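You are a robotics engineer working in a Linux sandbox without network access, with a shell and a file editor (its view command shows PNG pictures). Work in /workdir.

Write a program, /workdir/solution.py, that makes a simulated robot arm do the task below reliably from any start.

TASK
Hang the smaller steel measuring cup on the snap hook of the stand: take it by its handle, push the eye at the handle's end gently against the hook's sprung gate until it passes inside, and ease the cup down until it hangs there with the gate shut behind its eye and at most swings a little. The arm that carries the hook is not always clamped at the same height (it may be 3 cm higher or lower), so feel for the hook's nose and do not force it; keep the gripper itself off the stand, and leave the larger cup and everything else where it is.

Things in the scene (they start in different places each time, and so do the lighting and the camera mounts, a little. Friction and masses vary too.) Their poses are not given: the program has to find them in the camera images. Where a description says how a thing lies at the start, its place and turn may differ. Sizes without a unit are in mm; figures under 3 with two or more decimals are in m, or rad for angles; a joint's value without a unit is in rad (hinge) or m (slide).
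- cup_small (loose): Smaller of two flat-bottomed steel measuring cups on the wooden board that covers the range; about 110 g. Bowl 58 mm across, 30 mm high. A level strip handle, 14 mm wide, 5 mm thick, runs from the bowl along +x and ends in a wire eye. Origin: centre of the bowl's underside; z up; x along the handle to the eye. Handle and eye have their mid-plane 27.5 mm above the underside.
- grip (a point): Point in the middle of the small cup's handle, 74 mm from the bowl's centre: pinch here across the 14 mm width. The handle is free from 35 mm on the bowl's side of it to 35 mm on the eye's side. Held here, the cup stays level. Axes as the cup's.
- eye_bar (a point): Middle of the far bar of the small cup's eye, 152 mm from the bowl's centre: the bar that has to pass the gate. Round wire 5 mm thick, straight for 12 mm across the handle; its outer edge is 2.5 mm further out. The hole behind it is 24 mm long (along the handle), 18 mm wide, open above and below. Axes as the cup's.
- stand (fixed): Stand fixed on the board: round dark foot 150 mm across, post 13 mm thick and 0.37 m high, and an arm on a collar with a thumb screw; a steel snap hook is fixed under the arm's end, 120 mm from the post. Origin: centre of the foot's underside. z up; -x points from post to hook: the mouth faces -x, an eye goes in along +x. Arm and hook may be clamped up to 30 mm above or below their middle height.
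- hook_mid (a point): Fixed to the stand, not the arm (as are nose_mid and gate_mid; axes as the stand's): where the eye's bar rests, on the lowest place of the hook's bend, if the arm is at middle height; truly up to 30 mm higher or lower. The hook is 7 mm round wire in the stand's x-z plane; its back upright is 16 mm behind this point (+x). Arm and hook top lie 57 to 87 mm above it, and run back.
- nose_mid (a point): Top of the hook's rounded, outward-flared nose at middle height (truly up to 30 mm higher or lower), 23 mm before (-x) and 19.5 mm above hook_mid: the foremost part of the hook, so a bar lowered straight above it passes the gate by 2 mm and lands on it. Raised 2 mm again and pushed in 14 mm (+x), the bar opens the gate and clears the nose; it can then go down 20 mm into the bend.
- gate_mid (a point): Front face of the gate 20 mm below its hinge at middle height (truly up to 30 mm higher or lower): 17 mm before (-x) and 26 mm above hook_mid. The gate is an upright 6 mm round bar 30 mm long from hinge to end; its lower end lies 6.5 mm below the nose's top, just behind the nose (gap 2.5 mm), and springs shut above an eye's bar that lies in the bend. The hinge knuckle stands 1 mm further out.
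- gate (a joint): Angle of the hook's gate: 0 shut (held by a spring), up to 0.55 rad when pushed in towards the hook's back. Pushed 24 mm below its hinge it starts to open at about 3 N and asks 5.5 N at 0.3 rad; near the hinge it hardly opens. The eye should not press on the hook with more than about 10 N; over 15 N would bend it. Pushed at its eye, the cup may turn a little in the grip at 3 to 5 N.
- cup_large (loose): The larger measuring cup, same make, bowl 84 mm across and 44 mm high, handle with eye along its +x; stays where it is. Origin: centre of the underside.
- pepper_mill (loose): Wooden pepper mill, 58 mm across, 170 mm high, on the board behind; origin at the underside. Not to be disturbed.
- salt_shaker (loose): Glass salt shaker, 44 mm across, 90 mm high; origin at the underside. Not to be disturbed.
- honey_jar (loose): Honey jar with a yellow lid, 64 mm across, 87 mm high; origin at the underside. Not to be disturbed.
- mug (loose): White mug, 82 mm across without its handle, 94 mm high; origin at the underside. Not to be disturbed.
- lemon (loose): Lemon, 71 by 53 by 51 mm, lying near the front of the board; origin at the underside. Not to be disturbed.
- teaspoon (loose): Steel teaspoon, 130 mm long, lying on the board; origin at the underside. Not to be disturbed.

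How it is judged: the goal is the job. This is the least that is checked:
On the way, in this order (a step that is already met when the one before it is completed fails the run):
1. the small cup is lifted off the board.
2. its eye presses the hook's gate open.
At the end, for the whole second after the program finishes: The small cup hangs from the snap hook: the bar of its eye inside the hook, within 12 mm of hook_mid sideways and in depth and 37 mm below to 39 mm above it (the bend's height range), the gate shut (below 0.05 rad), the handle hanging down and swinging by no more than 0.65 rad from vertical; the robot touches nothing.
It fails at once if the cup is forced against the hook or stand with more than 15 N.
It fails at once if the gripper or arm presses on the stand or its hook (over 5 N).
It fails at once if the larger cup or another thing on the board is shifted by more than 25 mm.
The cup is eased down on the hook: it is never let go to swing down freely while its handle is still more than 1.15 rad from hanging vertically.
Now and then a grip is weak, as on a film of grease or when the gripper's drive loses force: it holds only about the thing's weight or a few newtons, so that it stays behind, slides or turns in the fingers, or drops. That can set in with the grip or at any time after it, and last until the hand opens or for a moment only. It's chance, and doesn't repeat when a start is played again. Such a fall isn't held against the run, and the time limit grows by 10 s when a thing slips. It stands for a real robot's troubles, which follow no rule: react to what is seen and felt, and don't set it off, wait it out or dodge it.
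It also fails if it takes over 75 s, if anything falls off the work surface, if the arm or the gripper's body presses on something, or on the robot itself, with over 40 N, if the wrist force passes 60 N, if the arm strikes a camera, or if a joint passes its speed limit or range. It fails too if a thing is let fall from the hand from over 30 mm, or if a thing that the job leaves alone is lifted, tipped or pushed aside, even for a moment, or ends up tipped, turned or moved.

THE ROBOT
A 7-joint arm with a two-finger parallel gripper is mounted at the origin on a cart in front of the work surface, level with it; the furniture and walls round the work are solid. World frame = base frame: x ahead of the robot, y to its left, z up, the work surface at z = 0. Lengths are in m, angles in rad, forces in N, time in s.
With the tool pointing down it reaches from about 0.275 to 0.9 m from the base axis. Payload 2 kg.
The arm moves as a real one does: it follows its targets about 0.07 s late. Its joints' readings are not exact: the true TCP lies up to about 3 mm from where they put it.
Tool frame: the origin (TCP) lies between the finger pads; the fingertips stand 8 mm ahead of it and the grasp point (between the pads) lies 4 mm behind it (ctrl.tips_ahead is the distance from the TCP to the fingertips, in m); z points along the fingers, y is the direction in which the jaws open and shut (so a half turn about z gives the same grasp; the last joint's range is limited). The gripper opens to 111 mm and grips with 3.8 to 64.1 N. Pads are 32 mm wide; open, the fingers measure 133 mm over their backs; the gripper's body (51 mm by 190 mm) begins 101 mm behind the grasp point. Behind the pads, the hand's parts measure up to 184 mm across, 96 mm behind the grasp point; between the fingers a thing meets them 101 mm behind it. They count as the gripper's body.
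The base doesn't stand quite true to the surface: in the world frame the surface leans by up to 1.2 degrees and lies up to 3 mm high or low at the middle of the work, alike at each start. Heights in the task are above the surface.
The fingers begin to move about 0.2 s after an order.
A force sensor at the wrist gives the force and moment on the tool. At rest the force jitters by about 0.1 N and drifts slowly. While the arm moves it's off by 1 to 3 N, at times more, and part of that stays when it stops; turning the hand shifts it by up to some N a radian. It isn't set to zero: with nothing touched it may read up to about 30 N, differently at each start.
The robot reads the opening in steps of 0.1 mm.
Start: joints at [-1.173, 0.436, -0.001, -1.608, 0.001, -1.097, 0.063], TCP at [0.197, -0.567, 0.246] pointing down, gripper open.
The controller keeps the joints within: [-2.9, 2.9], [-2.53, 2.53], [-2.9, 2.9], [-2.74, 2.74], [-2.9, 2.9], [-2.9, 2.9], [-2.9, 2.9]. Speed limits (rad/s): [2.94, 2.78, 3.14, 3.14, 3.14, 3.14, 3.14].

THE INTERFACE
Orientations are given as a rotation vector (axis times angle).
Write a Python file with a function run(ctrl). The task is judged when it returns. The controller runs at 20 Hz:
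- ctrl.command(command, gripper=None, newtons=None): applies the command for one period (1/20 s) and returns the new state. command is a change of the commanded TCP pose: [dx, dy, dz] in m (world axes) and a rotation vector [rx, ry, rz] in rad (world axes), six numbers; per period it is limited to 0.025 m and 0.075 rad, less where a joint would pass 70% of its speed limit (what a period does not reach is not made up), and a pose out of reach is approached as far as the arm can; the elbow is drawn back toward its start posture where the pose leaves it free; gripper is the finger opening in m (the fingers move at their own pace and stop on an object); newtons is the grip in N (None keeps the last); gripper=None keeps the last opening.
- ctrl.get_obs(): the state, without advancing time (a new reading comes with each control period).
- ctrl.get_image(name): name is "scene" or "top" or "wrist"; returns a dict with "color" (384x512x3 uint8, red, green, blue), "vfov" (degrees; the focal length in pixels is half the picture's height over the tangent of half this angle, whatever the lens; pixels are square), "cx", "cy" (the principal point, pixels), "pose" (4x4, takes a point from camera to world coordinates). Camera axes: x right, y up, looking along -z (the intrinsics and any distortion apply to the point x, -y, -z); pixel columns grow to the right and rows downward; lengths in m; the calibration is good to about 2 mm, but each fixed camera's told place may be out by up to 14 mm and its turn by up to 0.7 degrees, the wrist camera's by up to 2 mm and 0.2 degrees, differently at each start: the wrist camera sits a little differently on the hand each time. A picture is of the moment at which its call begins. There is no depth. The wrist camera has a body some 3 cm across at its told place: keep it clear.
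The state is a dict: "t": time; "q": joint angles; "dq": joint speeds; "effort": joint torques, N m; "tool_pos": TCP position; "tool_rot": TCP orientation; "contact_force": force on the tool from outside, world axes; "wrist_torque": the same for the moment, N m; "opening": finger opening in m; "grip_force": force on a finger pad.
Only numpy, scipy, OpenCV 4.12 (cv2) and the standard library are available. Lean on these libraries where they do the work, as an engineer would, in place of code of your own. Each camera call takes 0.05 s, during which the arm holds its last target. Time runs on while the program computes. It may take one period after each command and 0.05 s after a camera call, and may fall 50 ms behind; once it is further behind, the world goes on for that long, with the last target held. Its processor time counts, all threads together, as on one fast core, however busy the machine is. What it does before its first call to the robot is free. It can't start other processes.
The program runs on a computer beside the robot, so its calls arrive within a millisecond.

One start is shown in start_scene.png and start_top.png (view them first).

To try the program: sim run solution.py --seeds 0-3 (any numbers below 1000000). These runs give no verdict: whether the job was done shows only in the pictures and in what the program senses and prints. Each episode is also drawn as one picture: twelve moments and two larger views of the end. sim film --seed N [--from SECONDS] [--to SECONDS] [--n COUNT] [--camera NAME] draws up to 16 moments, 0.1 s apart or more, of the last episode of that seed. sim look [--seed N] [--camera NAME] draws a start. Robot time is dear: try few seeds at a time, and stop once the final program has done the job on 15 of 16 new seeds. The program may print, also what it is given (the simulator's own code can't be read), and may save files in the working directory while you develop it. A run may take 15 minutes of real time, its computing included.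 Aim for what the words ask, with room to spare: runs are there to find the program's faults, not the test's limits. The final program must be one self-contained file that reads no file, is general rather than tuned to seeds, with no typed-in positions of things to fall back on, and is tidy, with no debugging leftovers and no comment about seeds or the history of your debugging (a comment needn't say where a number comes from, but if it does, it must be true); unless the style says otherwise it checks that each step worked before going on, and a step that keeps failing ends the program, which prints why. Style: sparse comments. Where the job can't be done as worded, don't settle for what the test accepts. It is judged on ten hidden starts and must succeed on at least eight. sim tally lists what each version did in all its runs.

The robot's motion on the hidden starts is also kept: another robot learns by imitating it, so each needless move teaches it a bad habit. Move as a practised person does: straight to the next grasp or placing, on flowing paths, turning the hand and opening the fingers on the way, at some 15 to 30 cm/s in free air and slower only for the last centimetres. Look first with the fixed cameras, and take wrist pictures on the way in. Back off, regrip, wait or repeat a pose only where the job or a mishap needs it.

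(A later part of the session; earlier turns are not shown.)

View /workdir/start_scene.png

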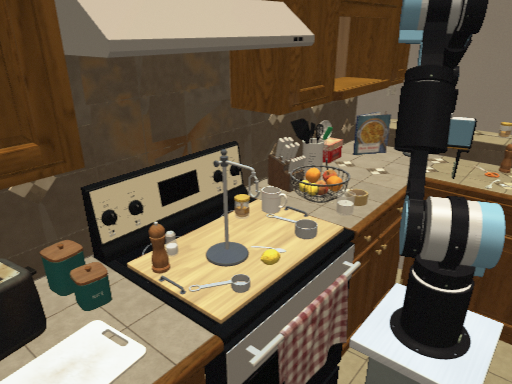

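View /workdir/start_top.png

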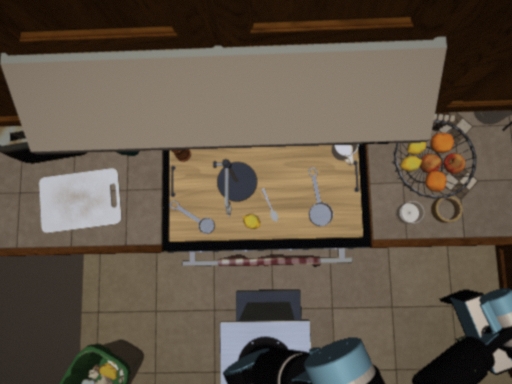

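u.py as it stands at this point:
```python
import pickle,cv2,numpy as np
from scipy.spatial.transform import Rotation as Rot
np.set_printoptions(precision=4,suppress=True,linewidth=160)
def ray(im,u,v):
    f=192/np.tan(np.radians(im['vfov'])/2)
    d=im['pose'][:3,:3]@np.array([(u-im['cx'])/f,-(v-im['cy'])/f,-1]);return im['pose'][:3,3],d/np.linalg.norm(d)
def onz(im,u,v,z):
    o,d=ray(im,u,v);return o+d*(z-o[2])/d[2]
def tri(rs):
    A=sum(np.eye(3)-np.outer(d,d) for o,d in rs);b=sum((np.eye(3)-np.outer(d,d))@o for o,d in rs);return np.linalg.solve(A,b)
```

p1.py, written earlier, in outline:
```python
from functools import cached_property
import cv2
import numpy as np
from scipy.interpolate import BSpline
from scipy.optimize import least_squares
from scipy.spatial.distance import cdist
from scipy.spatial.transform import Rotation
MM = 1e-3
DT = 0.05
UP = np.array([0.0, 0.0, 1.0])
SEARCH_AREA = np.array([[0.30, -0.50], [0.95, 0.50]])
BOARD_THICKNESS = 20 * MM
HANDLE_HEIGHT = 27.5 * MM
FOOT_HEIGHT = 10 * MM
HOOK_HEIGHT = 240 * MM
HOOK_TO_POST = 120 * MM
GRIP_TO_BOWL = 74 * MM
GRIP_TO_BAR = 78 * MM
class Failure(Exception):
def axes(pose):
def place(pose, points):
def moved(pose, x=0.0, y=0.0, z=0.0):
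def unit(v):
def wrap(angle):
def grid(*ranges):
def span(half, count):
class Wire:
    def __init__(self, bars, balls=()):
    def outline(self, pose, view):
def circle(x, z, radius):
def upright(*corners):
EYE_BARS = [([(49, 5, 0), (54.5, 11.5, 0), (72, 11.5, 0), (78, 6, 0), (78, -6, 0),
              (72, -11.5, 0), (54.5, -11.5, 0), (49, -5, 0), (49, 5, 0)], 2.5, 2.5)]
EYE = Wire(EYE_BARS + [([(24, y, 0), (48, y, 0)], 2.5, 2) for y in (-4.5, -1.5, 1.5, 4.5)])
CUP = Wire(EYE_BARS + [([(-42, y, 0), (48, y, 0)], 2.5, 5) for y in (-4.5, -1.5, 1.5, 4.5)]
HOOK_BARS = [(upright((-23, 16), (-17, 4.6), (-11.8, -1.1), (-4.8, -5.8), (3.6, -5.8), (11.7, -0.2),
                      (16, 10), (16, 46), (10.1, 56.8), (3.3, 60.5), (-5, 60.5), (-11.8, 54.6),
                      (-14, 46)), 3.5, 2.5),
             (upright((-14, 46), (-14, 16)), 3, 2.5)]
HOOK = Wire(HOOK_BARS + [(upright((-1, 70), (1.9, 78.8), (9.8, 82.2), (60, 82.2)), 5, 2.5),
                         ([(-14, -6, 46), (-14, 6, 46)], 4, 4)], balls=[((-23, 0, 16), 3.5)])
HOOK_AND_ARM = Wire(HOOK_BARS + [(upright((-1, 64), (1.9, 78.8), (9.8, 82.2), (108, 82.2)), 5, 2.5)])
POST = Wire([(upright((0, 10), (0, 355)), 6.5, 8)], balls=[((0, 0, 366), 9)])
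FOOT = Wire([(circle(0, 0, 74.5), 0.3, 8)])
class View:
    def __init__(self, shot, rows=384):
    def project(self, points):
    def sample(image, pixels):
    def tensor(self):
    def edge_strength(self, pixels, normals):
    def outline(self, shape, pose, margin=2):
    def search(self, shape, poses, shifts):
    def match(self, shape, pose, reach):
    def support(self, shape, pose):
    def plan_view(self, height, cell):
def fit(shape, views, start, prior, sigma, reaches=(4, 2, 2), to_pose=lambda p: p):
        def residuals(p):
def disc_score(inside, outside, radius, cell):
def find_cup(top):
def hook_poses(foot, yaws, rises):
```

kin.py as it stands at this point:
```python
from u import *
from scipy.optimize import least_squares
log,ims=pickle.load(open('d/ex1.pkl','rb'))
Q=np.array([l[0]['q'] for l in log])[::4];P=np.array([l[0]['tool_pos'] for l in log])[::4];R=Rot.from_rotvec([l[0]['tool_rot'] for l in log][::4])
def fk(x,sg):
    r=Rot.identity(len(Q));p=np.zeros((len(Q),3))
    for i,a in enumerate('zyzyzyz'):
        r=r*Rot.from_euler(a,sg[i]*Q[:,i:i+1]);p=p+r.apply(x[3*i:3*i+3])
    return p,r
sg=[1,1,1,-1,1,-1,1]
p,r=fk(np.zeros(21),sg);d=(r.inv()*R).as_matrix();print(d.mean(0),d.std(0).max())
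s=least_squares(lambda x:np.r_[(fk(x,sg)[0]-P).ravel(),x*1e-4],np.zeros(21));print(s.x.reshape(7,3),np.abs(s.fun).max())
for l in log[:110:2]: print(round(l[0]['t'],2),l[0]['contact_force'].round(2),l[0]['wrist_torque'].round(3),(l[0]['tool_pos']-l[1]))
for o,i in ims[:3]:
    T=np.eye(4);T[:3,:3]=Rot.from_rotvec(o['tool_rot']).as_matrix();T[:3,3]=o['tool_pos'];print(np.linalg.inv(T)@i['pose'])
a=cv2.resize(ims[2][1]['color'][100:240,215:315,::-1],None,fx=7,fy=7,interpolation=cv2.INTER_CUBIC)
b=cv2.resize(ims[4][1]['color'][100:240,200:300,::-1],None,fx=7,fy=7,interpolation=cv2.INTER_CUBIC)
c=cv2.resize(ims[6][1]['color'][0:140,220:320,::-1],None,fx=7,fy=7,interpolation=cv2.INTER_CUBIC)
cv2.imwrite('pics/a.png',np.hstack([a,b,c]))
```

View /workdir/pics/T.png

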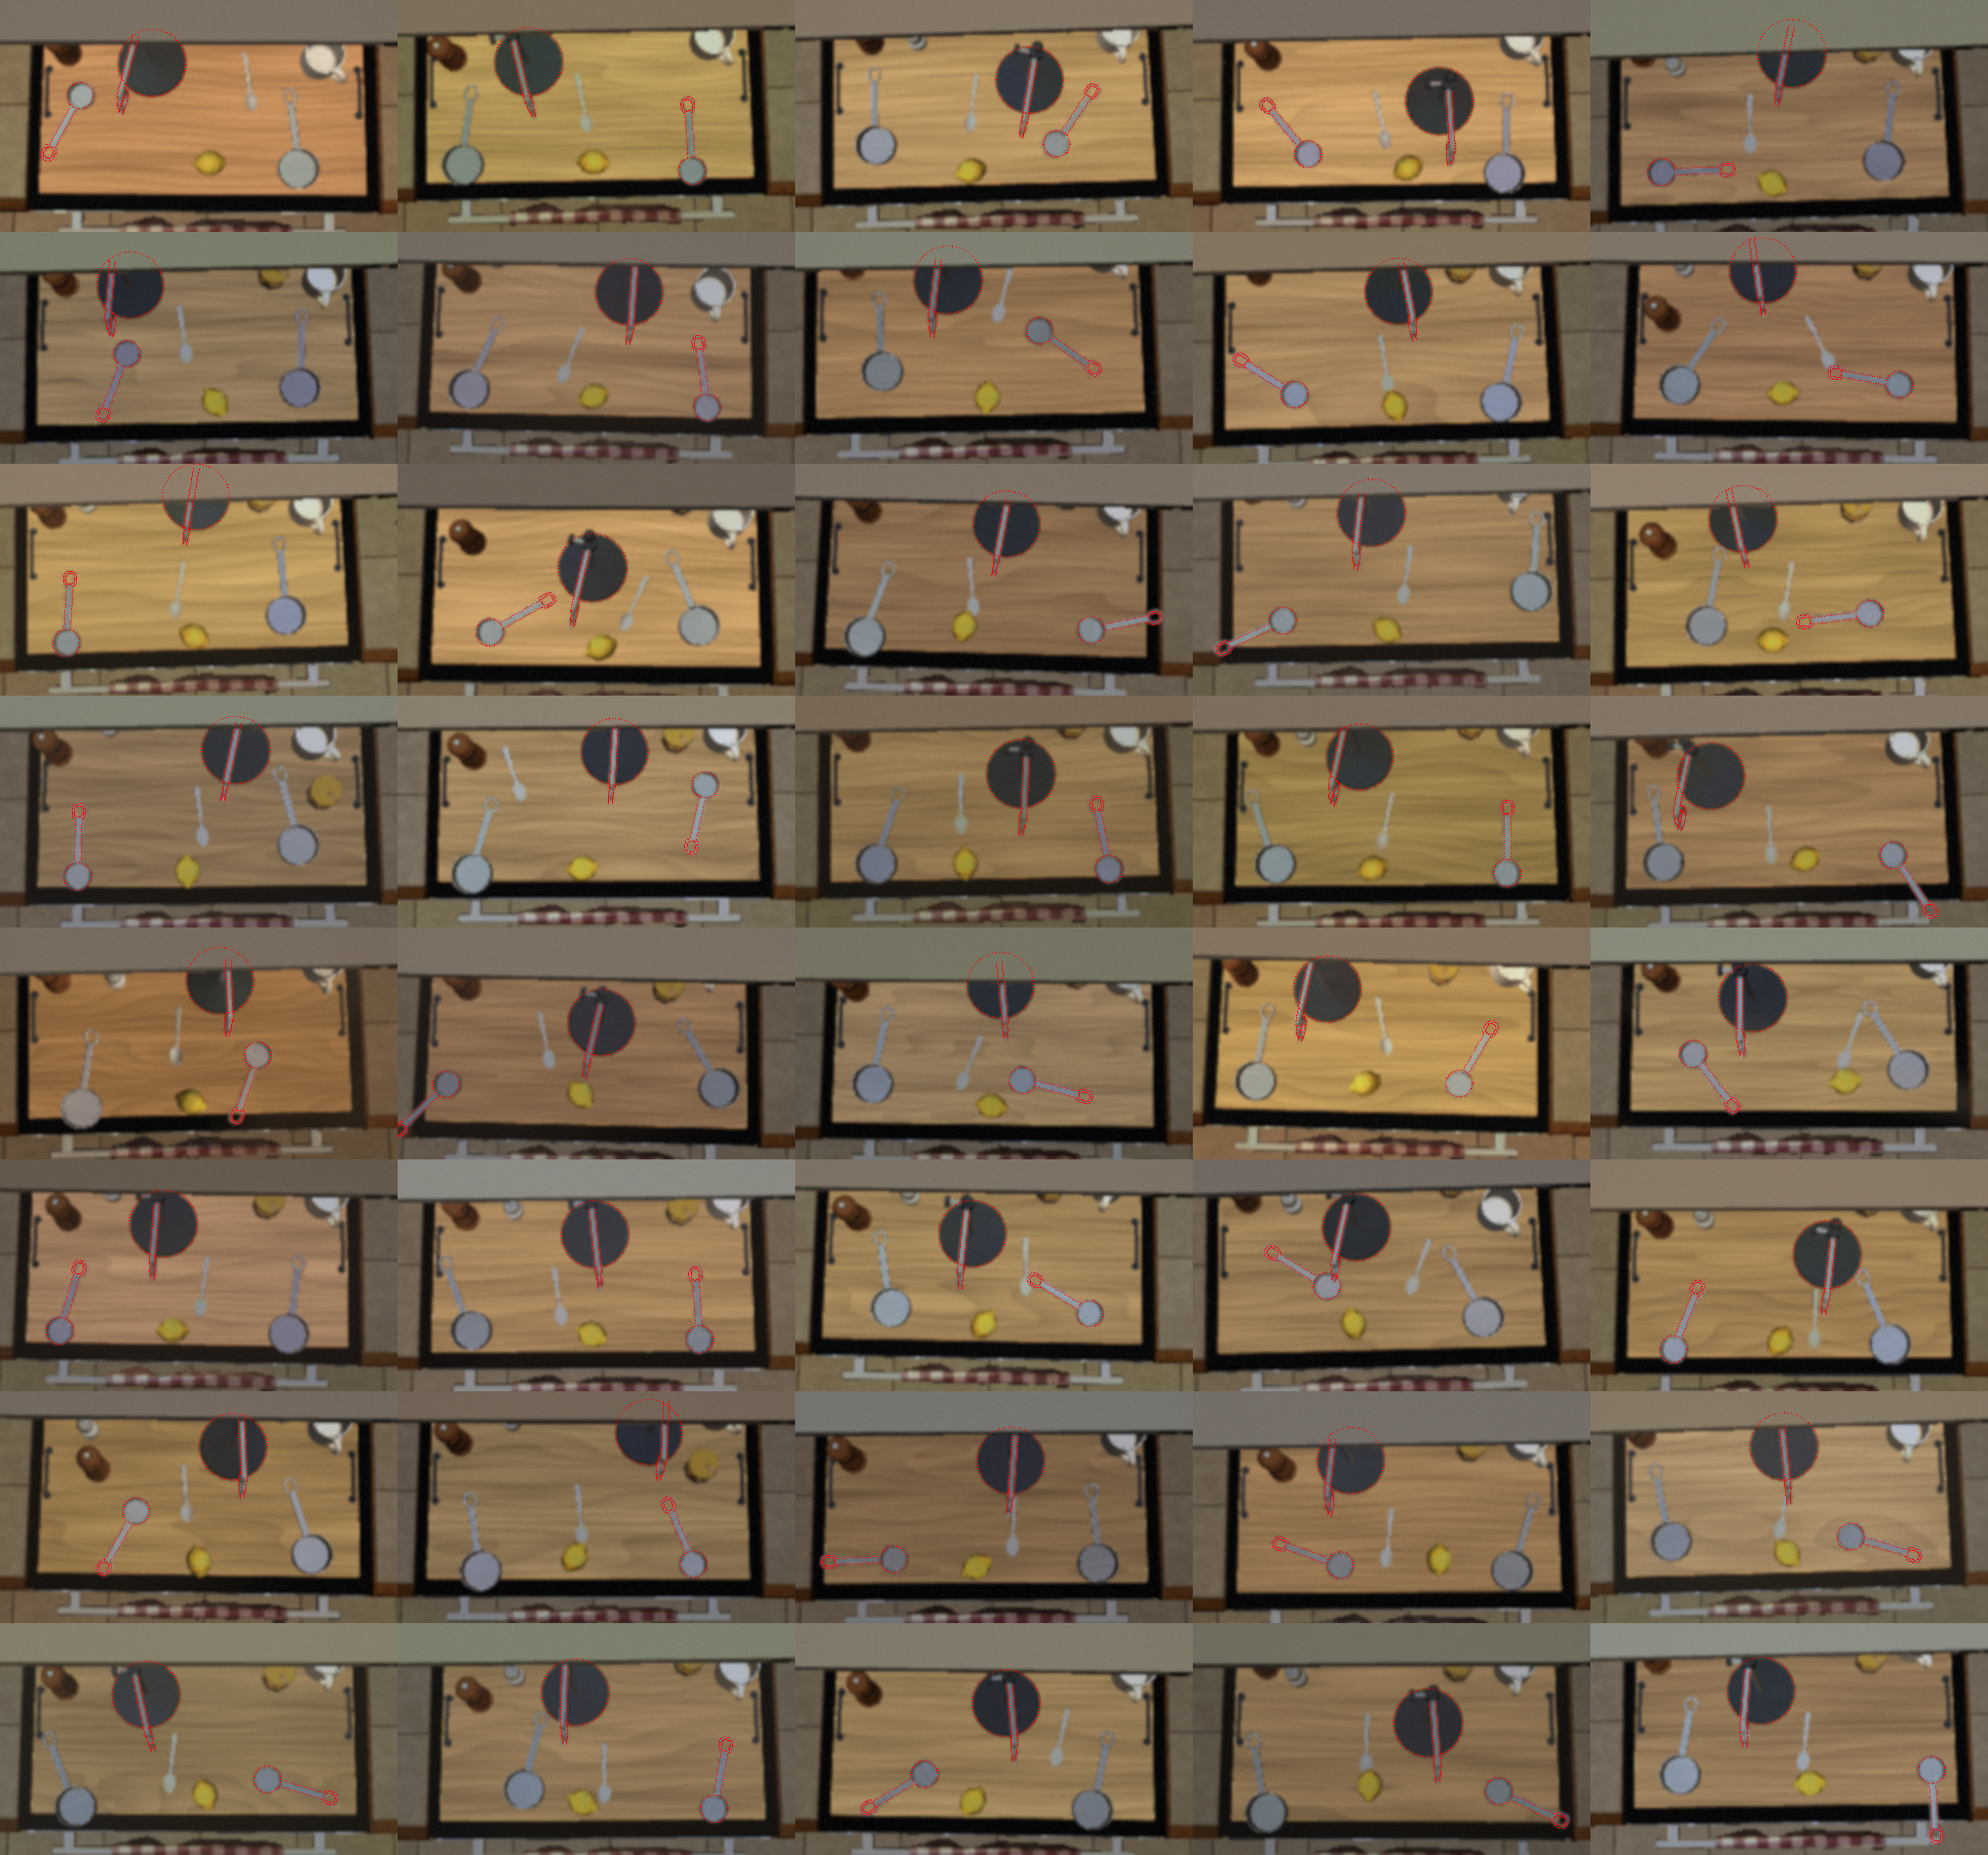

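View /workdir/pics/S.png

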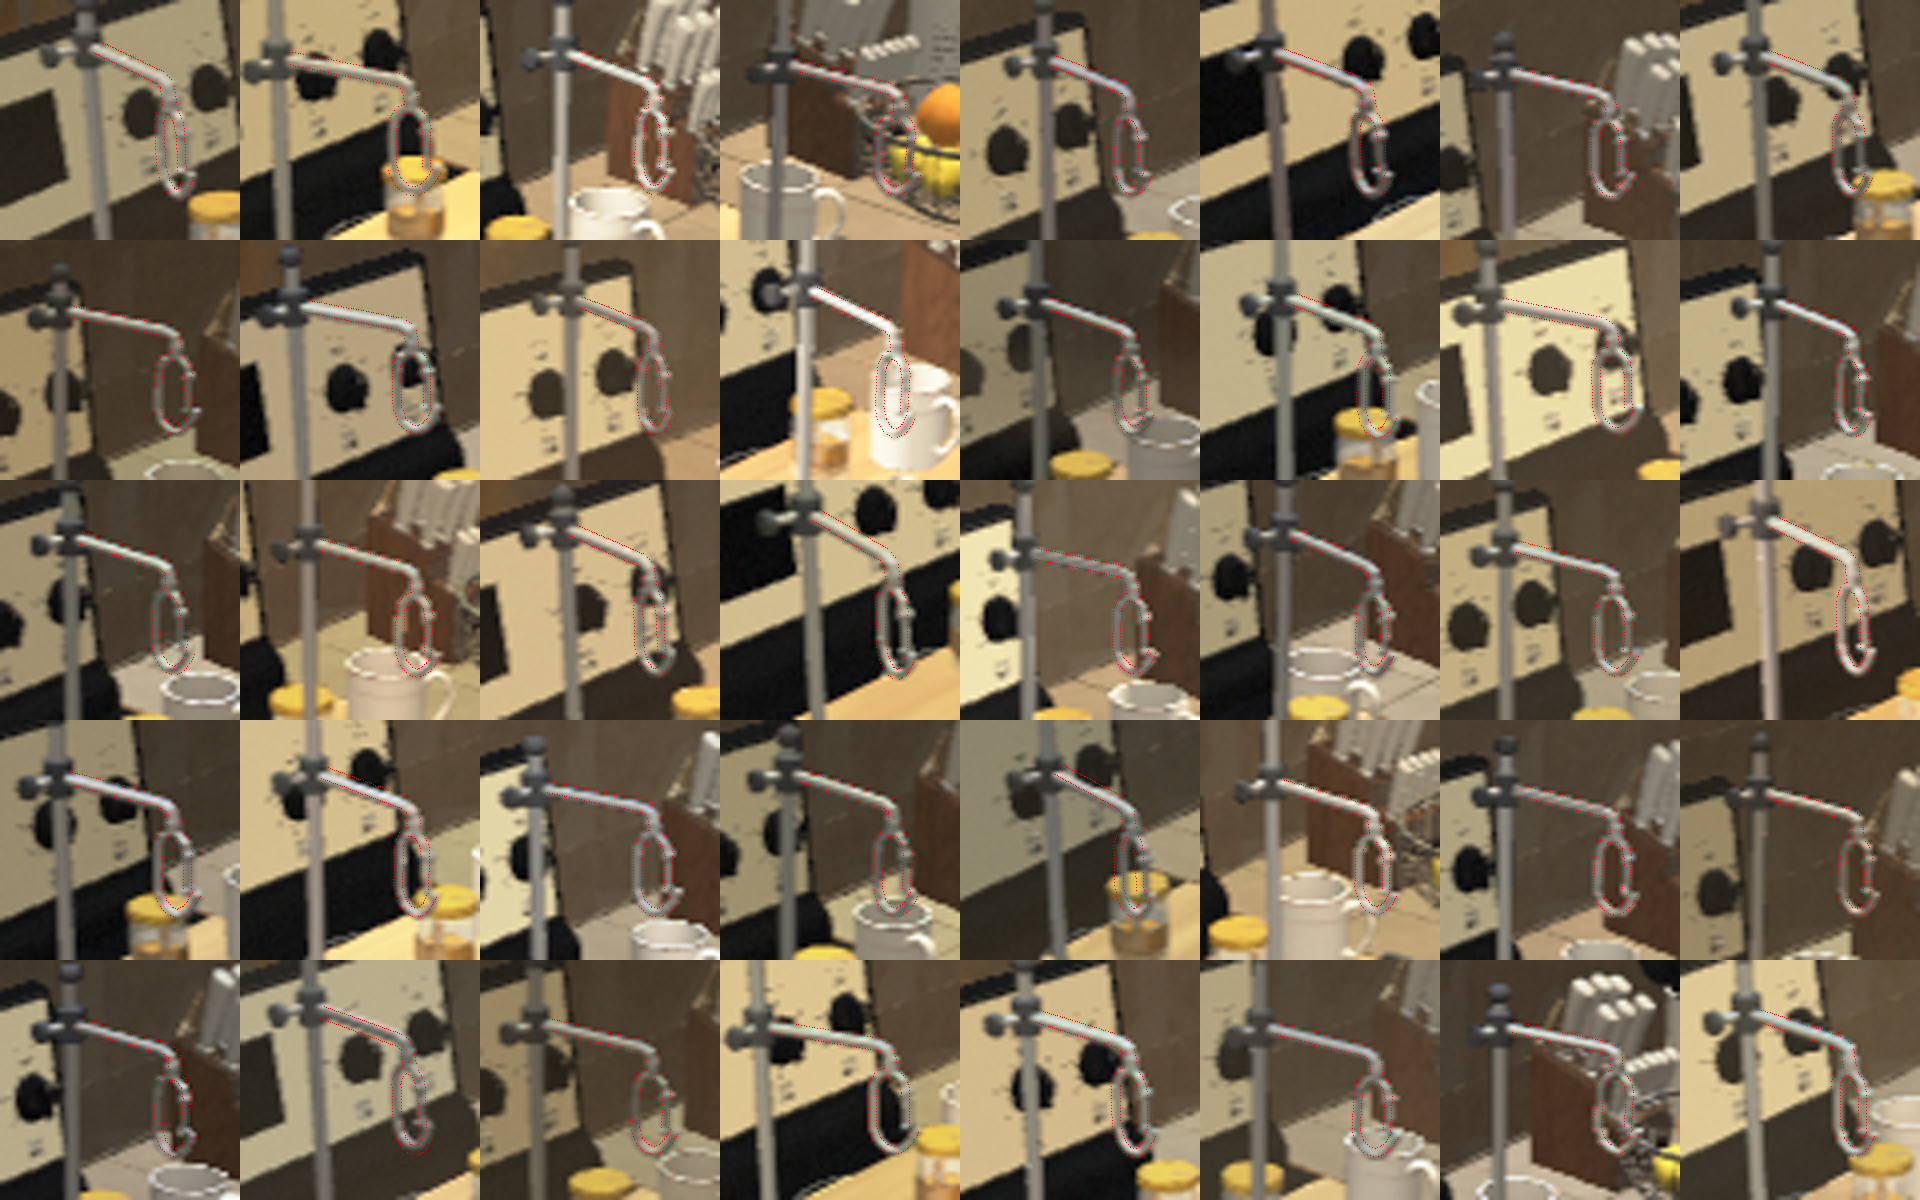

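```bash
cd /workdir; sed -i '/DEBUG(/d' p1.py; cat > p2.py <<'E'


def find_mill(top):
    """Balls (x, y, z, radius) round the pepper mill; none if it stands far back under the hood."""
    cell = 5 * MM
    cells, grey, light = top.plan_view(BOARD_THICKNESS + 0.06, cell)
    brown = np.float32((grey < 0.3) & (light < 0.55))
    mills = disc_score(brown, 1.5 * brown, 29 * MM, cell)
    if mills.max() < 0.4:
        return np.zeros((0, 4))
    x, y, _ = cells.reshape(-1, 3)[mills.argmax()]
    return grid([x], [y], BOARD_THICKNESS + np.linspace(0.03, 0.145, 4), [0.03])


# Motion

METRIC = np.array([1, 1, 1, 0.22, 0.22])
# Boxes (centre, half size) about the TCP: fingers, body, camera, wrist.
HAND_BOXES = np.array([[(0, 0, 45), (18, 36, 53)], [(0, 0, 145), (26, 95, 45)],
                       [(60, 21, 189), (42, 18, 18)], [(0, 0, 300), (45, 45, 110)]]) * MM
CUP_BOXES = np.array([[(20, 0, 4), (61, 14, 3)], [(-74, 0, -9), (29, 29, 15)]]) * MM


def spline(knots, count):
    degree = min(3, len(knots) - 1)
    t = np.r_[np.zeros(degree), np.linspace(0, 1, len(knots) - degree + 1), np.ones(degree)]
    return BSpline(t, np.array(knots), degree)(np.linspace(0, 1, count))


def raised(pose, height):
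    return pose + [0, 0, height, 0, 0]


def stand_balls(hook):
    corners = ([(-18, 5), (0, 0), (-10, 30), (-8, 55)] + [(x, 82) for x in range(0, 120, 24)]
               + [(120, z) for z in range(-200, 161, 36)])
    points = place(hook, np.array(upright(*corners) + [(120, 28, 82)]) * MM)
    return np.c_[points, np.full(len(points), 0.01)]


def clearance(path, boxes, balls):
    d = balls[:, :3] - path[:, None, :3]
    c, s = np.cos(path[:, 3:4]), np.sin(path[:, 3:4])
    local = np.stack([c * d[..., 0] + s * d[..., 1], c * d[..., 1] - s * d[..., 0], d[..., 2]])
    out = np.abs(local[..., None] - boxes[:, 0].T[:, None, None]) - boxes[:, 1].T[:, None, None]
    distance = np.sqrt((np.maximum(out, 0) ** 2).sum(0)) + np.minimum(out.max(0), 0)
    return (distance.min(2) - balls[:, 3]).min(1)


def route(first, last, boxes, balls, margin):
    """A smooth path from the first knots to the last ones, bent where needed to clear the balls."""
    straight = np.linspace(first[-1], last[0], 4)[1:3]
    basis = spline(np.eye(len(first) + 2 + len(last)), 26)[2:-2]

    def knots(bend):
        return np.vstack([first, straight + np.c_[bend.reshape(2, 4), [0, 0]] / METRIC, last])

    def cost(bend):
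        return np.r_[8 * np.maximum(margin - clearance(basis @ knots(bend), boxes, balls), 0), bend]

    return spline(knots(least_squares(cost, np.zeros(8), x_scale=0.05, ftol=1e-2, max_nfev=10).x), 200)


class Arm:
    """Drives the hand's pose: origin at the TCP, x towards the camera's side, z up the fingers."""

    FLIP = Rotation.from_euler("x", np.pi)

    def __init__(self, ctrl):
        self.ctrl, self.obs = ctrl, ctrl.get_obs()
        self.target = np.zeros(5)
        self.target = self.pose
        self.sent = (self.obs["tool_pos"], Rotation.from_rotvec(self.obs["tool_rot"]))
        self.recent = [self.target] * 3
        self.opening = self.newtons = None
        self.correction = np.zeros(5)
        hand = np.eye(4)
        hand[:3, :3], hand[:3, 3] = (self.sent[1] * self.FLIP).as_matrix(), self.sent[0]
        self.mount = np.linalg.inv(hand) @ ctrl.get_image("wrist")["pose"]

    @property
    def pose(self):
        x = Rotation.from_rotvec(self.obs["tool_rot"]).apply([1, 0, 0])
        yaw = self.target[3] + wrap(np.arctan2(x[1], x[0]) - self.target[3])
        return np.r_[self.obs["tool_pos"], yaw, np.arcsin(x[2])]

    @property
    def wrench(self):
        return np.r_[self.obs["contact_force"], self.obs["wrist_torque"]]

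    def grip(self, opening, newtons=None):
        self.opening, self.newtons = opening, newtons

    def look(self):
        """One wrist picture, as a view in the world's frame and as a view in the hand's."""
        shot = self.ctrl.get_image("wrist")
        self.recent = self.recent[1:] + [self.target]
        return View(shot, WRIST_ROWS), View({**shot, "pose": self.mount}, EYE_ROWS)

    def rotation(self, pose):
        return Rotation.from_matrix(axes(pose)) * self.FLIP

    def step(self, pose, make_up=0.0):
        """Command a pose, making up this share of what the arm has lost beyond its usual lag."""
        rotation = self.rotation(pose)
        command = np.r_[pose[:3] - self.sent[0], (rotation * self.sent[1].inv()).as_rotvec()]
        self.obs = self.ctrl.command(command, gripper=self.opening, newtons=self.newtons)
        self.target, self.recent = pose, self.recent[1:] + [pose]
        due = 0.22 * self.recent[0] + 0.78 * self.recent[1]
        turn = (Rotation.from_rotvec(self.obs["tool_rot"]) * self.rotation(due).inv()).as_rotvec()
        self.sent = (pose[:3] + make_up * (self.obs["tool_pos"] - due[:3]),
                     Rotation.from_rotvec(make_up * turn) * rotation)

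    def hold(self, periods=1):
        for _ in range(periods):
            self.step(self.target)

    def follow(self, path, speed=0.28, landing=None, make_up=0.15, accel=0.8):
        """Move along a path, blending in self.correction; yields the length left after each period.

        landing is (final speed, added speed per metre left).
        """
        steps = np.diff(path, axis=0) * METRIC
        lengths = np.linalg.norm(steps, axis=1) + 1e-9
        done = np.r_[0, np.cumsum(lengths)]
        bend = np.linalg.norm(np.diff(unit(steps), axis=0), axis=1) / lengths[1:]
        limit = np.minimum(speed, np.r_[0.01, np.sqrt(accel / (bend + 1e-9)), 0.01])
        if landing:
            limit = np.minimum(limit, landing[0] + landing[1] * (done[-1] - done))
        limit = np.sqrt((limit ** 2 + 2 * accel * abs(done - done[:, None])).min(1))
        times = np.r_[0, np.cumsum(2 * lengths / (limit[1:] + limit[:-1]))]
        self.correction, eased, applied, t = np.zeros(5), np.zeros(5), np.zeros(5), 0.0
        while t < times[-1] or np.linalg.norm((self.correction - applied) * METRIC) > 0.3 * MM:
            t += DT
            eased += 0.45 * (self.correction - eased)
            applied += 0.45 * (eased - applied)
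            self.step(np.array([np.interp(t, times, column) for column in path.T]) + applied, make_up)
            yield done[-1] - np.interp(t, times, done)

    def move(self, *knots, **options):
        for _ in self.follow(spline([self.target, *knots], 60), **options):
            pass
E
cat > p3.py <<'E'


# The job

WRIST_ROWS, EYE_ROWS = 316, 215
OPEN = 46 * MM
FIRM, LIGHT = 50.0, 12.0
PAD_CENTRE = 4 * MM


class Job:
    def __init__(self, ctrl):
        self.ctrl = ctrl
        top = View(ctrl.get_image("top"))
        self.cup, self.mill = find_cup(top), find_mill(top)
        self.hook = find_hook(top, View(ctrl.get_image("scene")))
        self.arm = Arm(ctrl)
        self.held = None

    def obstacles(self):
        return np.vstack([stand_balls(self.hook), self.mill])

    def pick(self):
        arm, rough = self.arm, self.cup.copy()
        bearing = np.arctan2(rough[1], rough[0])
        rough[3] = bearing + wrap(rough[3] - bearing)
        goal = raised(rough, -PAD_CENTRE)
        path = route([arm.target], [raised(goal, 0.16), raised(goal, 0.08), goal], HAND_BOXES, self.obstacles(), 0.06)
        print("clear", clearance(path, HAND_BOXES, self.obstacles()).min(), self.mill[:1])
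        cup, views, looks = rough, [], [0.2, 0.11, 0.04]
        for left in arm.follow(path, landing=(0.03, 2.5)):
            if looks and left < looks[0]:
                looks.pop(0)
                view = arm.look()[0]
                if not views:
                    cup = view.search(CUP, [rough], grid(span(0.04, 41), span(0.04, 41), [0]))
                cup = fit(CUP, views + [view], cup, rough, np.array([0.02, 0.02, 0.001, 0.05, 0.002]))
                print("cup", cup, cup - rough, view.support(CUP, cup))
                if view.support(CUP, cup) > 0.55:
                    views.append(view)
                    arm.correction = (cup - rough) * [1, 1, 1, 1, 0]
        self.cup = cup
        self.hook[:2] += (cup - rough)[:2]
        arm.grip(0.0, FIRM)
        for _ in range(40):
            arm.hold()
            if arm.obs["grip_force"] > 0.8 * FIRM:
                break
        self.held = np.r_[(cup - arm.pose)[:3] @ axes(arm.pose), 0, 0]

    def see_eye(self, view):
        held = view.search(EYE, [self.held], grid(span(0.004, 9), span(0.004, 9), [0]))
        self.held = fit(EYE, [view], held, self.held, np.array([0.003, 0.003, 0.0003, 0.02, 0.01]), (2, 2))
        print("eye", self.held, view.support(EYE, self.held))

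    def hand_for(self, x, z, tilt=0.0, pitch=0.0):
        """The hand's pose that puts the eye's bar at this place in the hook's plane."""
        hand = np.r_[place(self.hook, [x, 0, z]), self.hook[3], pitch]
        return moved(hand, *-place(self.held + [0, 0, 0, 0, tilt], [GRIP_TO_BAR, 0, 0]))

    def bar(self):
        return (place(self.arm.pose, place(self.held, [GRIP_TO_BAR, 0, 0])) - self.hook[:3]) @ axes(self.hook)

    def carry(self):
        arm, rough = self.arm, self.hook.copy()
        goal, start = self.hand_for(-23.5 * MM, 29 * MM), arm.target
        boxes = np.vstack([HAND_BOXES, CUP_BOXES])
        path = route([start, raised(start, 0.04), raised(start, 0.1)],
                     [moved(goal, x=-0.07, z=0.005), moved(goal, x=-0.035, z=0.005), goal], boxes, self.obstacles(), 0.04)
        print("clear", clearance(path[:170], boxes, self.obstacles()).min())
        views, looks, lifted = [], [0.036, 0.02, 0.006], False
        for left in arm.follow(path, landing=(0.012, 2.0)):
            if not lifted and arm.pose[2] > start[2] + 0.012:
                lifted = True
                self.see_eye(arm.look()[1])
            if looks and left < looks[0]:
                looks.pop(0)
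                view, own = arm.look()
                self.see_eye(own)
                hook = self.hook
                if not views:
                    hook = view.search(HOOK, [rough], grid(span(0.02, 41), span(0.02, 41), [0]))
                hook = fit(HOOK, views + [view], hook, rough, np.array([0.01, 0.01, 0.001, 0.01, 0.003]), (3, 2))
                print("hook", hook, hook - rough, view.support(HOOK, hook))
                if view.support(HOOK, hook) > 0.5:
                    views.append(view)
                    self.hook = hook
                arm.correction = self.hand_for(-23.5 * MM, 29 * MM) - goal

    def insert(self):
        arm = self.arm
        print("T feel", arm.obs["t"])
        arm.hold(2)
        zero = arm.wrench
        for _ in arm.follow(spline([arm.target, self.hand_for(-23 * MM, 15 * MM)], 20), speed=0.012, make_up=0):
            if -(arm.wrench - zero)[3:] @ axes(self.hook)[:, 1] > 0.12:
                break
        print("T touch", arm.obs["t"], self.bar())
        self.hook[2] += self.bar()[2] - 21.7 * MM
        way = [(-23, 24.5), (-20, 24.5), (-12, 24.5), (-9.5, 18), (-7, 9), (-2, 3), (0, 1)]
        for _ in arm.follow(spline([arm.target] + [self.hand_for(x * MM, z * MM) for x, z in way], 60), speed=0.03, make_up=0):
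            if np.linalg.norm((arm.wrench - zero)[:3]) > 9:
                raise Failure("force")
        print("T in", arm.obs["t"])
        self.see_eye(arm.look()[1])

    def ease_down(self):
        arm = self.arm
        arm.grip(0.0, LIGHT)
        path = np.array([self.hand_for(0, 0, 0.9 * s, 0.55 * s) for s in np.linspace(0, 1, 60)])
        n = 0
        for _ in arm.follow(path, speed=0.06, accel=0.1, make_up=0):
            n += 1
            if n % 20 == 0:
                arm.look()
        print("T down", arm.obs["t"], arm.obs["q"])
        arm.look()
        arm.grip(0.06)
        arm.hold(12)
        arm.move(moved(arm.target, x=-0.035, z=0.04))
        for i in range(3):
            arm.look()
            arm.hold(3)


def run(ctrl):
    job = Job(ctrl)
    job.pick()
    job.carry()
    job.insert()
    job.ease_down()
E
cat > wrap.py <<'E'


import pickle, time, traceback
np.set_printoptions(precision=4, suppress=True, linewidth=200)
_run, _L = run, dict(log=[], ims=[], fits=[], slow=[])
_init, _sup = Job.__init__, View.support
def _i(self, c):
    _L['job'] = self; _init(self, c)
Job.__init__ = _i
def _s(self, shape, pose):
    r = _sup(self, shape, pose); _L['fits'].append((len(_L['ims']) - 1, self.outline(shape, pose)[1], r)); return r
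View.support = _s
class _C:
    def __init__(s, c): s.c = c; s.t = 0
    def __getattr__(s, n): return getattr(s.c, n)
    def command(s, *a, **k):
        o = s.c.command(*a, **k); j = _L.get('job')
        if o['t'] - s.t > .051: _L['slow'].append((round(o['t'], 2), round(o['t'] - s.t - .05, 2)))
        s.t = o['t']
        _L['log'].append((o, j.bar() if j.held is not None else np.zeros(3), j.hook.copy(), k)); return o
    def get_image(s, n):
        i = s.c.get_image(n); _L['ims'].append((n, s.t, i)); s.t += .05; return i
def run(ctrl):
    try: _run(_C(ctrl))
    except Exception: print(traceback.format_exc())
    finally:
        _L.pop('job', 0); k = int(abs(_L['ims'][0][2]['pose'][0, 3]) * 1e7) % 100000
        pickle.dump(_L, open(f'/workdir/d/r_{k}.pkl', 'wb')); print('slow', _L['slow']); print('KEY', k)
E
cat > go.sh <<'E'
cd /workdir; cat p1.py p2.py p3.py > solution.py; cat solution.py wrap.py $2 > dev.py
sim run dev.py --seeds $1 > out.txt; grep -v KEY out.txt
awk '/^seed [0-9]+:/{s=$2;gsub(":","",s)} /KEY/{print "mv d/r_"$NF".pkl d/run"s".pkl"}' out.txt | sh
E
cat > show.py <<'E'
import sys
from u import *
from p1 import axes
L=pickle.load(open(f'd/run{sys.argv[1]}.pkl','rb'))
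if len(sys.argv)>2:
    z=None
    for o,b,h,k in L['log'][::int(sys.argv[4]) if len(sys.argv)>4 else 1]:
        if float(sys.argv[2])<=o['t']<=float(sys.argv[3]):
            w=np.array([o['contact_force'],o['wrist_torque']]);z=w if z is None else z;w=(w-z)@axes(h)
            print('%.2f'%o['t'],(b*1e3).round(1),w[0].round(1),w[1].round(2),'%.1f %.1f'%(o['opening']*1e3,o['grip_force']),o['q'][2:].round(2))
else:
    O=[]
    for j,(n,t,i) in enumerate(L['ims']):
        if j<3: continue
        o=i['color'][:320,:,::-1].copy()
        for k,p,r in L['fits']:
            if k==j:
                p=p.round().astype(int);p=p[p[:,1]<320];o[p[:,1],p[:,0]]=(0,0,255)
        cv2.putText(o,'%.2f'%t,(5,20),0,.6,(255,255,255),2);O.append(o)
    O+=[O[0]*0]*(-len(O)%4);cv2.imwrite('pics/a.png',np.vstack([np.hstack(O[i:i+4]) for i in range(0,len(O),4)]))
E
bash go.sh 1; python3 show.py 1
```

View /workdir/pics/a.png

```text
seed 1: ran (16.14 s, 0.14 s of it while the program computed)
  peaks (forces smoothed over 0.04 s; joint_speed as a share of its limit): {'wrist_N': 5.65, 'joint_speed': 0.17}
  printed:
    clear 0.20732075191954472 [[0.69 0.29 0.05 0.03]]
    cup [ 0.5327 -0.2193  0.0494  0.0528 -0.0001] [ 0.0117 -0.0158  0.0019  0.0179 -0.0001] 0.8795180722891566
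    cup [ 0.5322 -0.2202  0.0519  0.052   0.    ] [ 0.0112 -0.0168  0.0044  0.0171  0.    ] 0.9397590361445783
    cup [ 0.5321 -0.2211  0.052   0.0487 -0.0003] [ 0.0111 -0.0177  0.0045  0.0138 -0.0003] 0.9507042253521126
    clear 0.04913791771858659
    eye [-0.0002  0.0007  0.0041  0.0053  0.0044] 1.0
    eye [-0.0001  0.0006  0.0041  0.0065  0.0062] 1.0
    hook [ 0.5828  0.0997  0.24    0.2151 -0.0001] [-0.0017  0.0041  0.      0.0012 -0.0001] 0.84
    eye [-0.0001  0.0006  0.0041  0.0069  0.0078] 1.0
    hook [ 0.5826  0.0998  0.2402  0.2241 -0.0001] [-0.0019  0.0043  0.0002  0.0102 -0.0001] 0.7837837837837838
    eye [-0.0001  0.0006  0.0041  0.0064  0.0096] 1.0
    hook [ 0.5825  0.0998  0.2406  0.2279 -0.    ] [-0.0019  0.0042  0.0006  0.014  -0.    ] 0.7906976744186046
    T feel 7.4417
    T touch 8.3417 [-0.0227  0.0002  0.0205]
    T in 9.6917
    eye [-0.0005  0.0008  0.0041  0.0031  0.009 ] 0.7777777777777778
    T down 13.0917 [ 0.2584  0.3334 -0.0301 -2.2087  0.1433 -0.053  -0.136 ]
    slow [(0.34, 0.14)]
seed 1 drawn, picture: /workdir/pics/film_44_1.png
1 run
```

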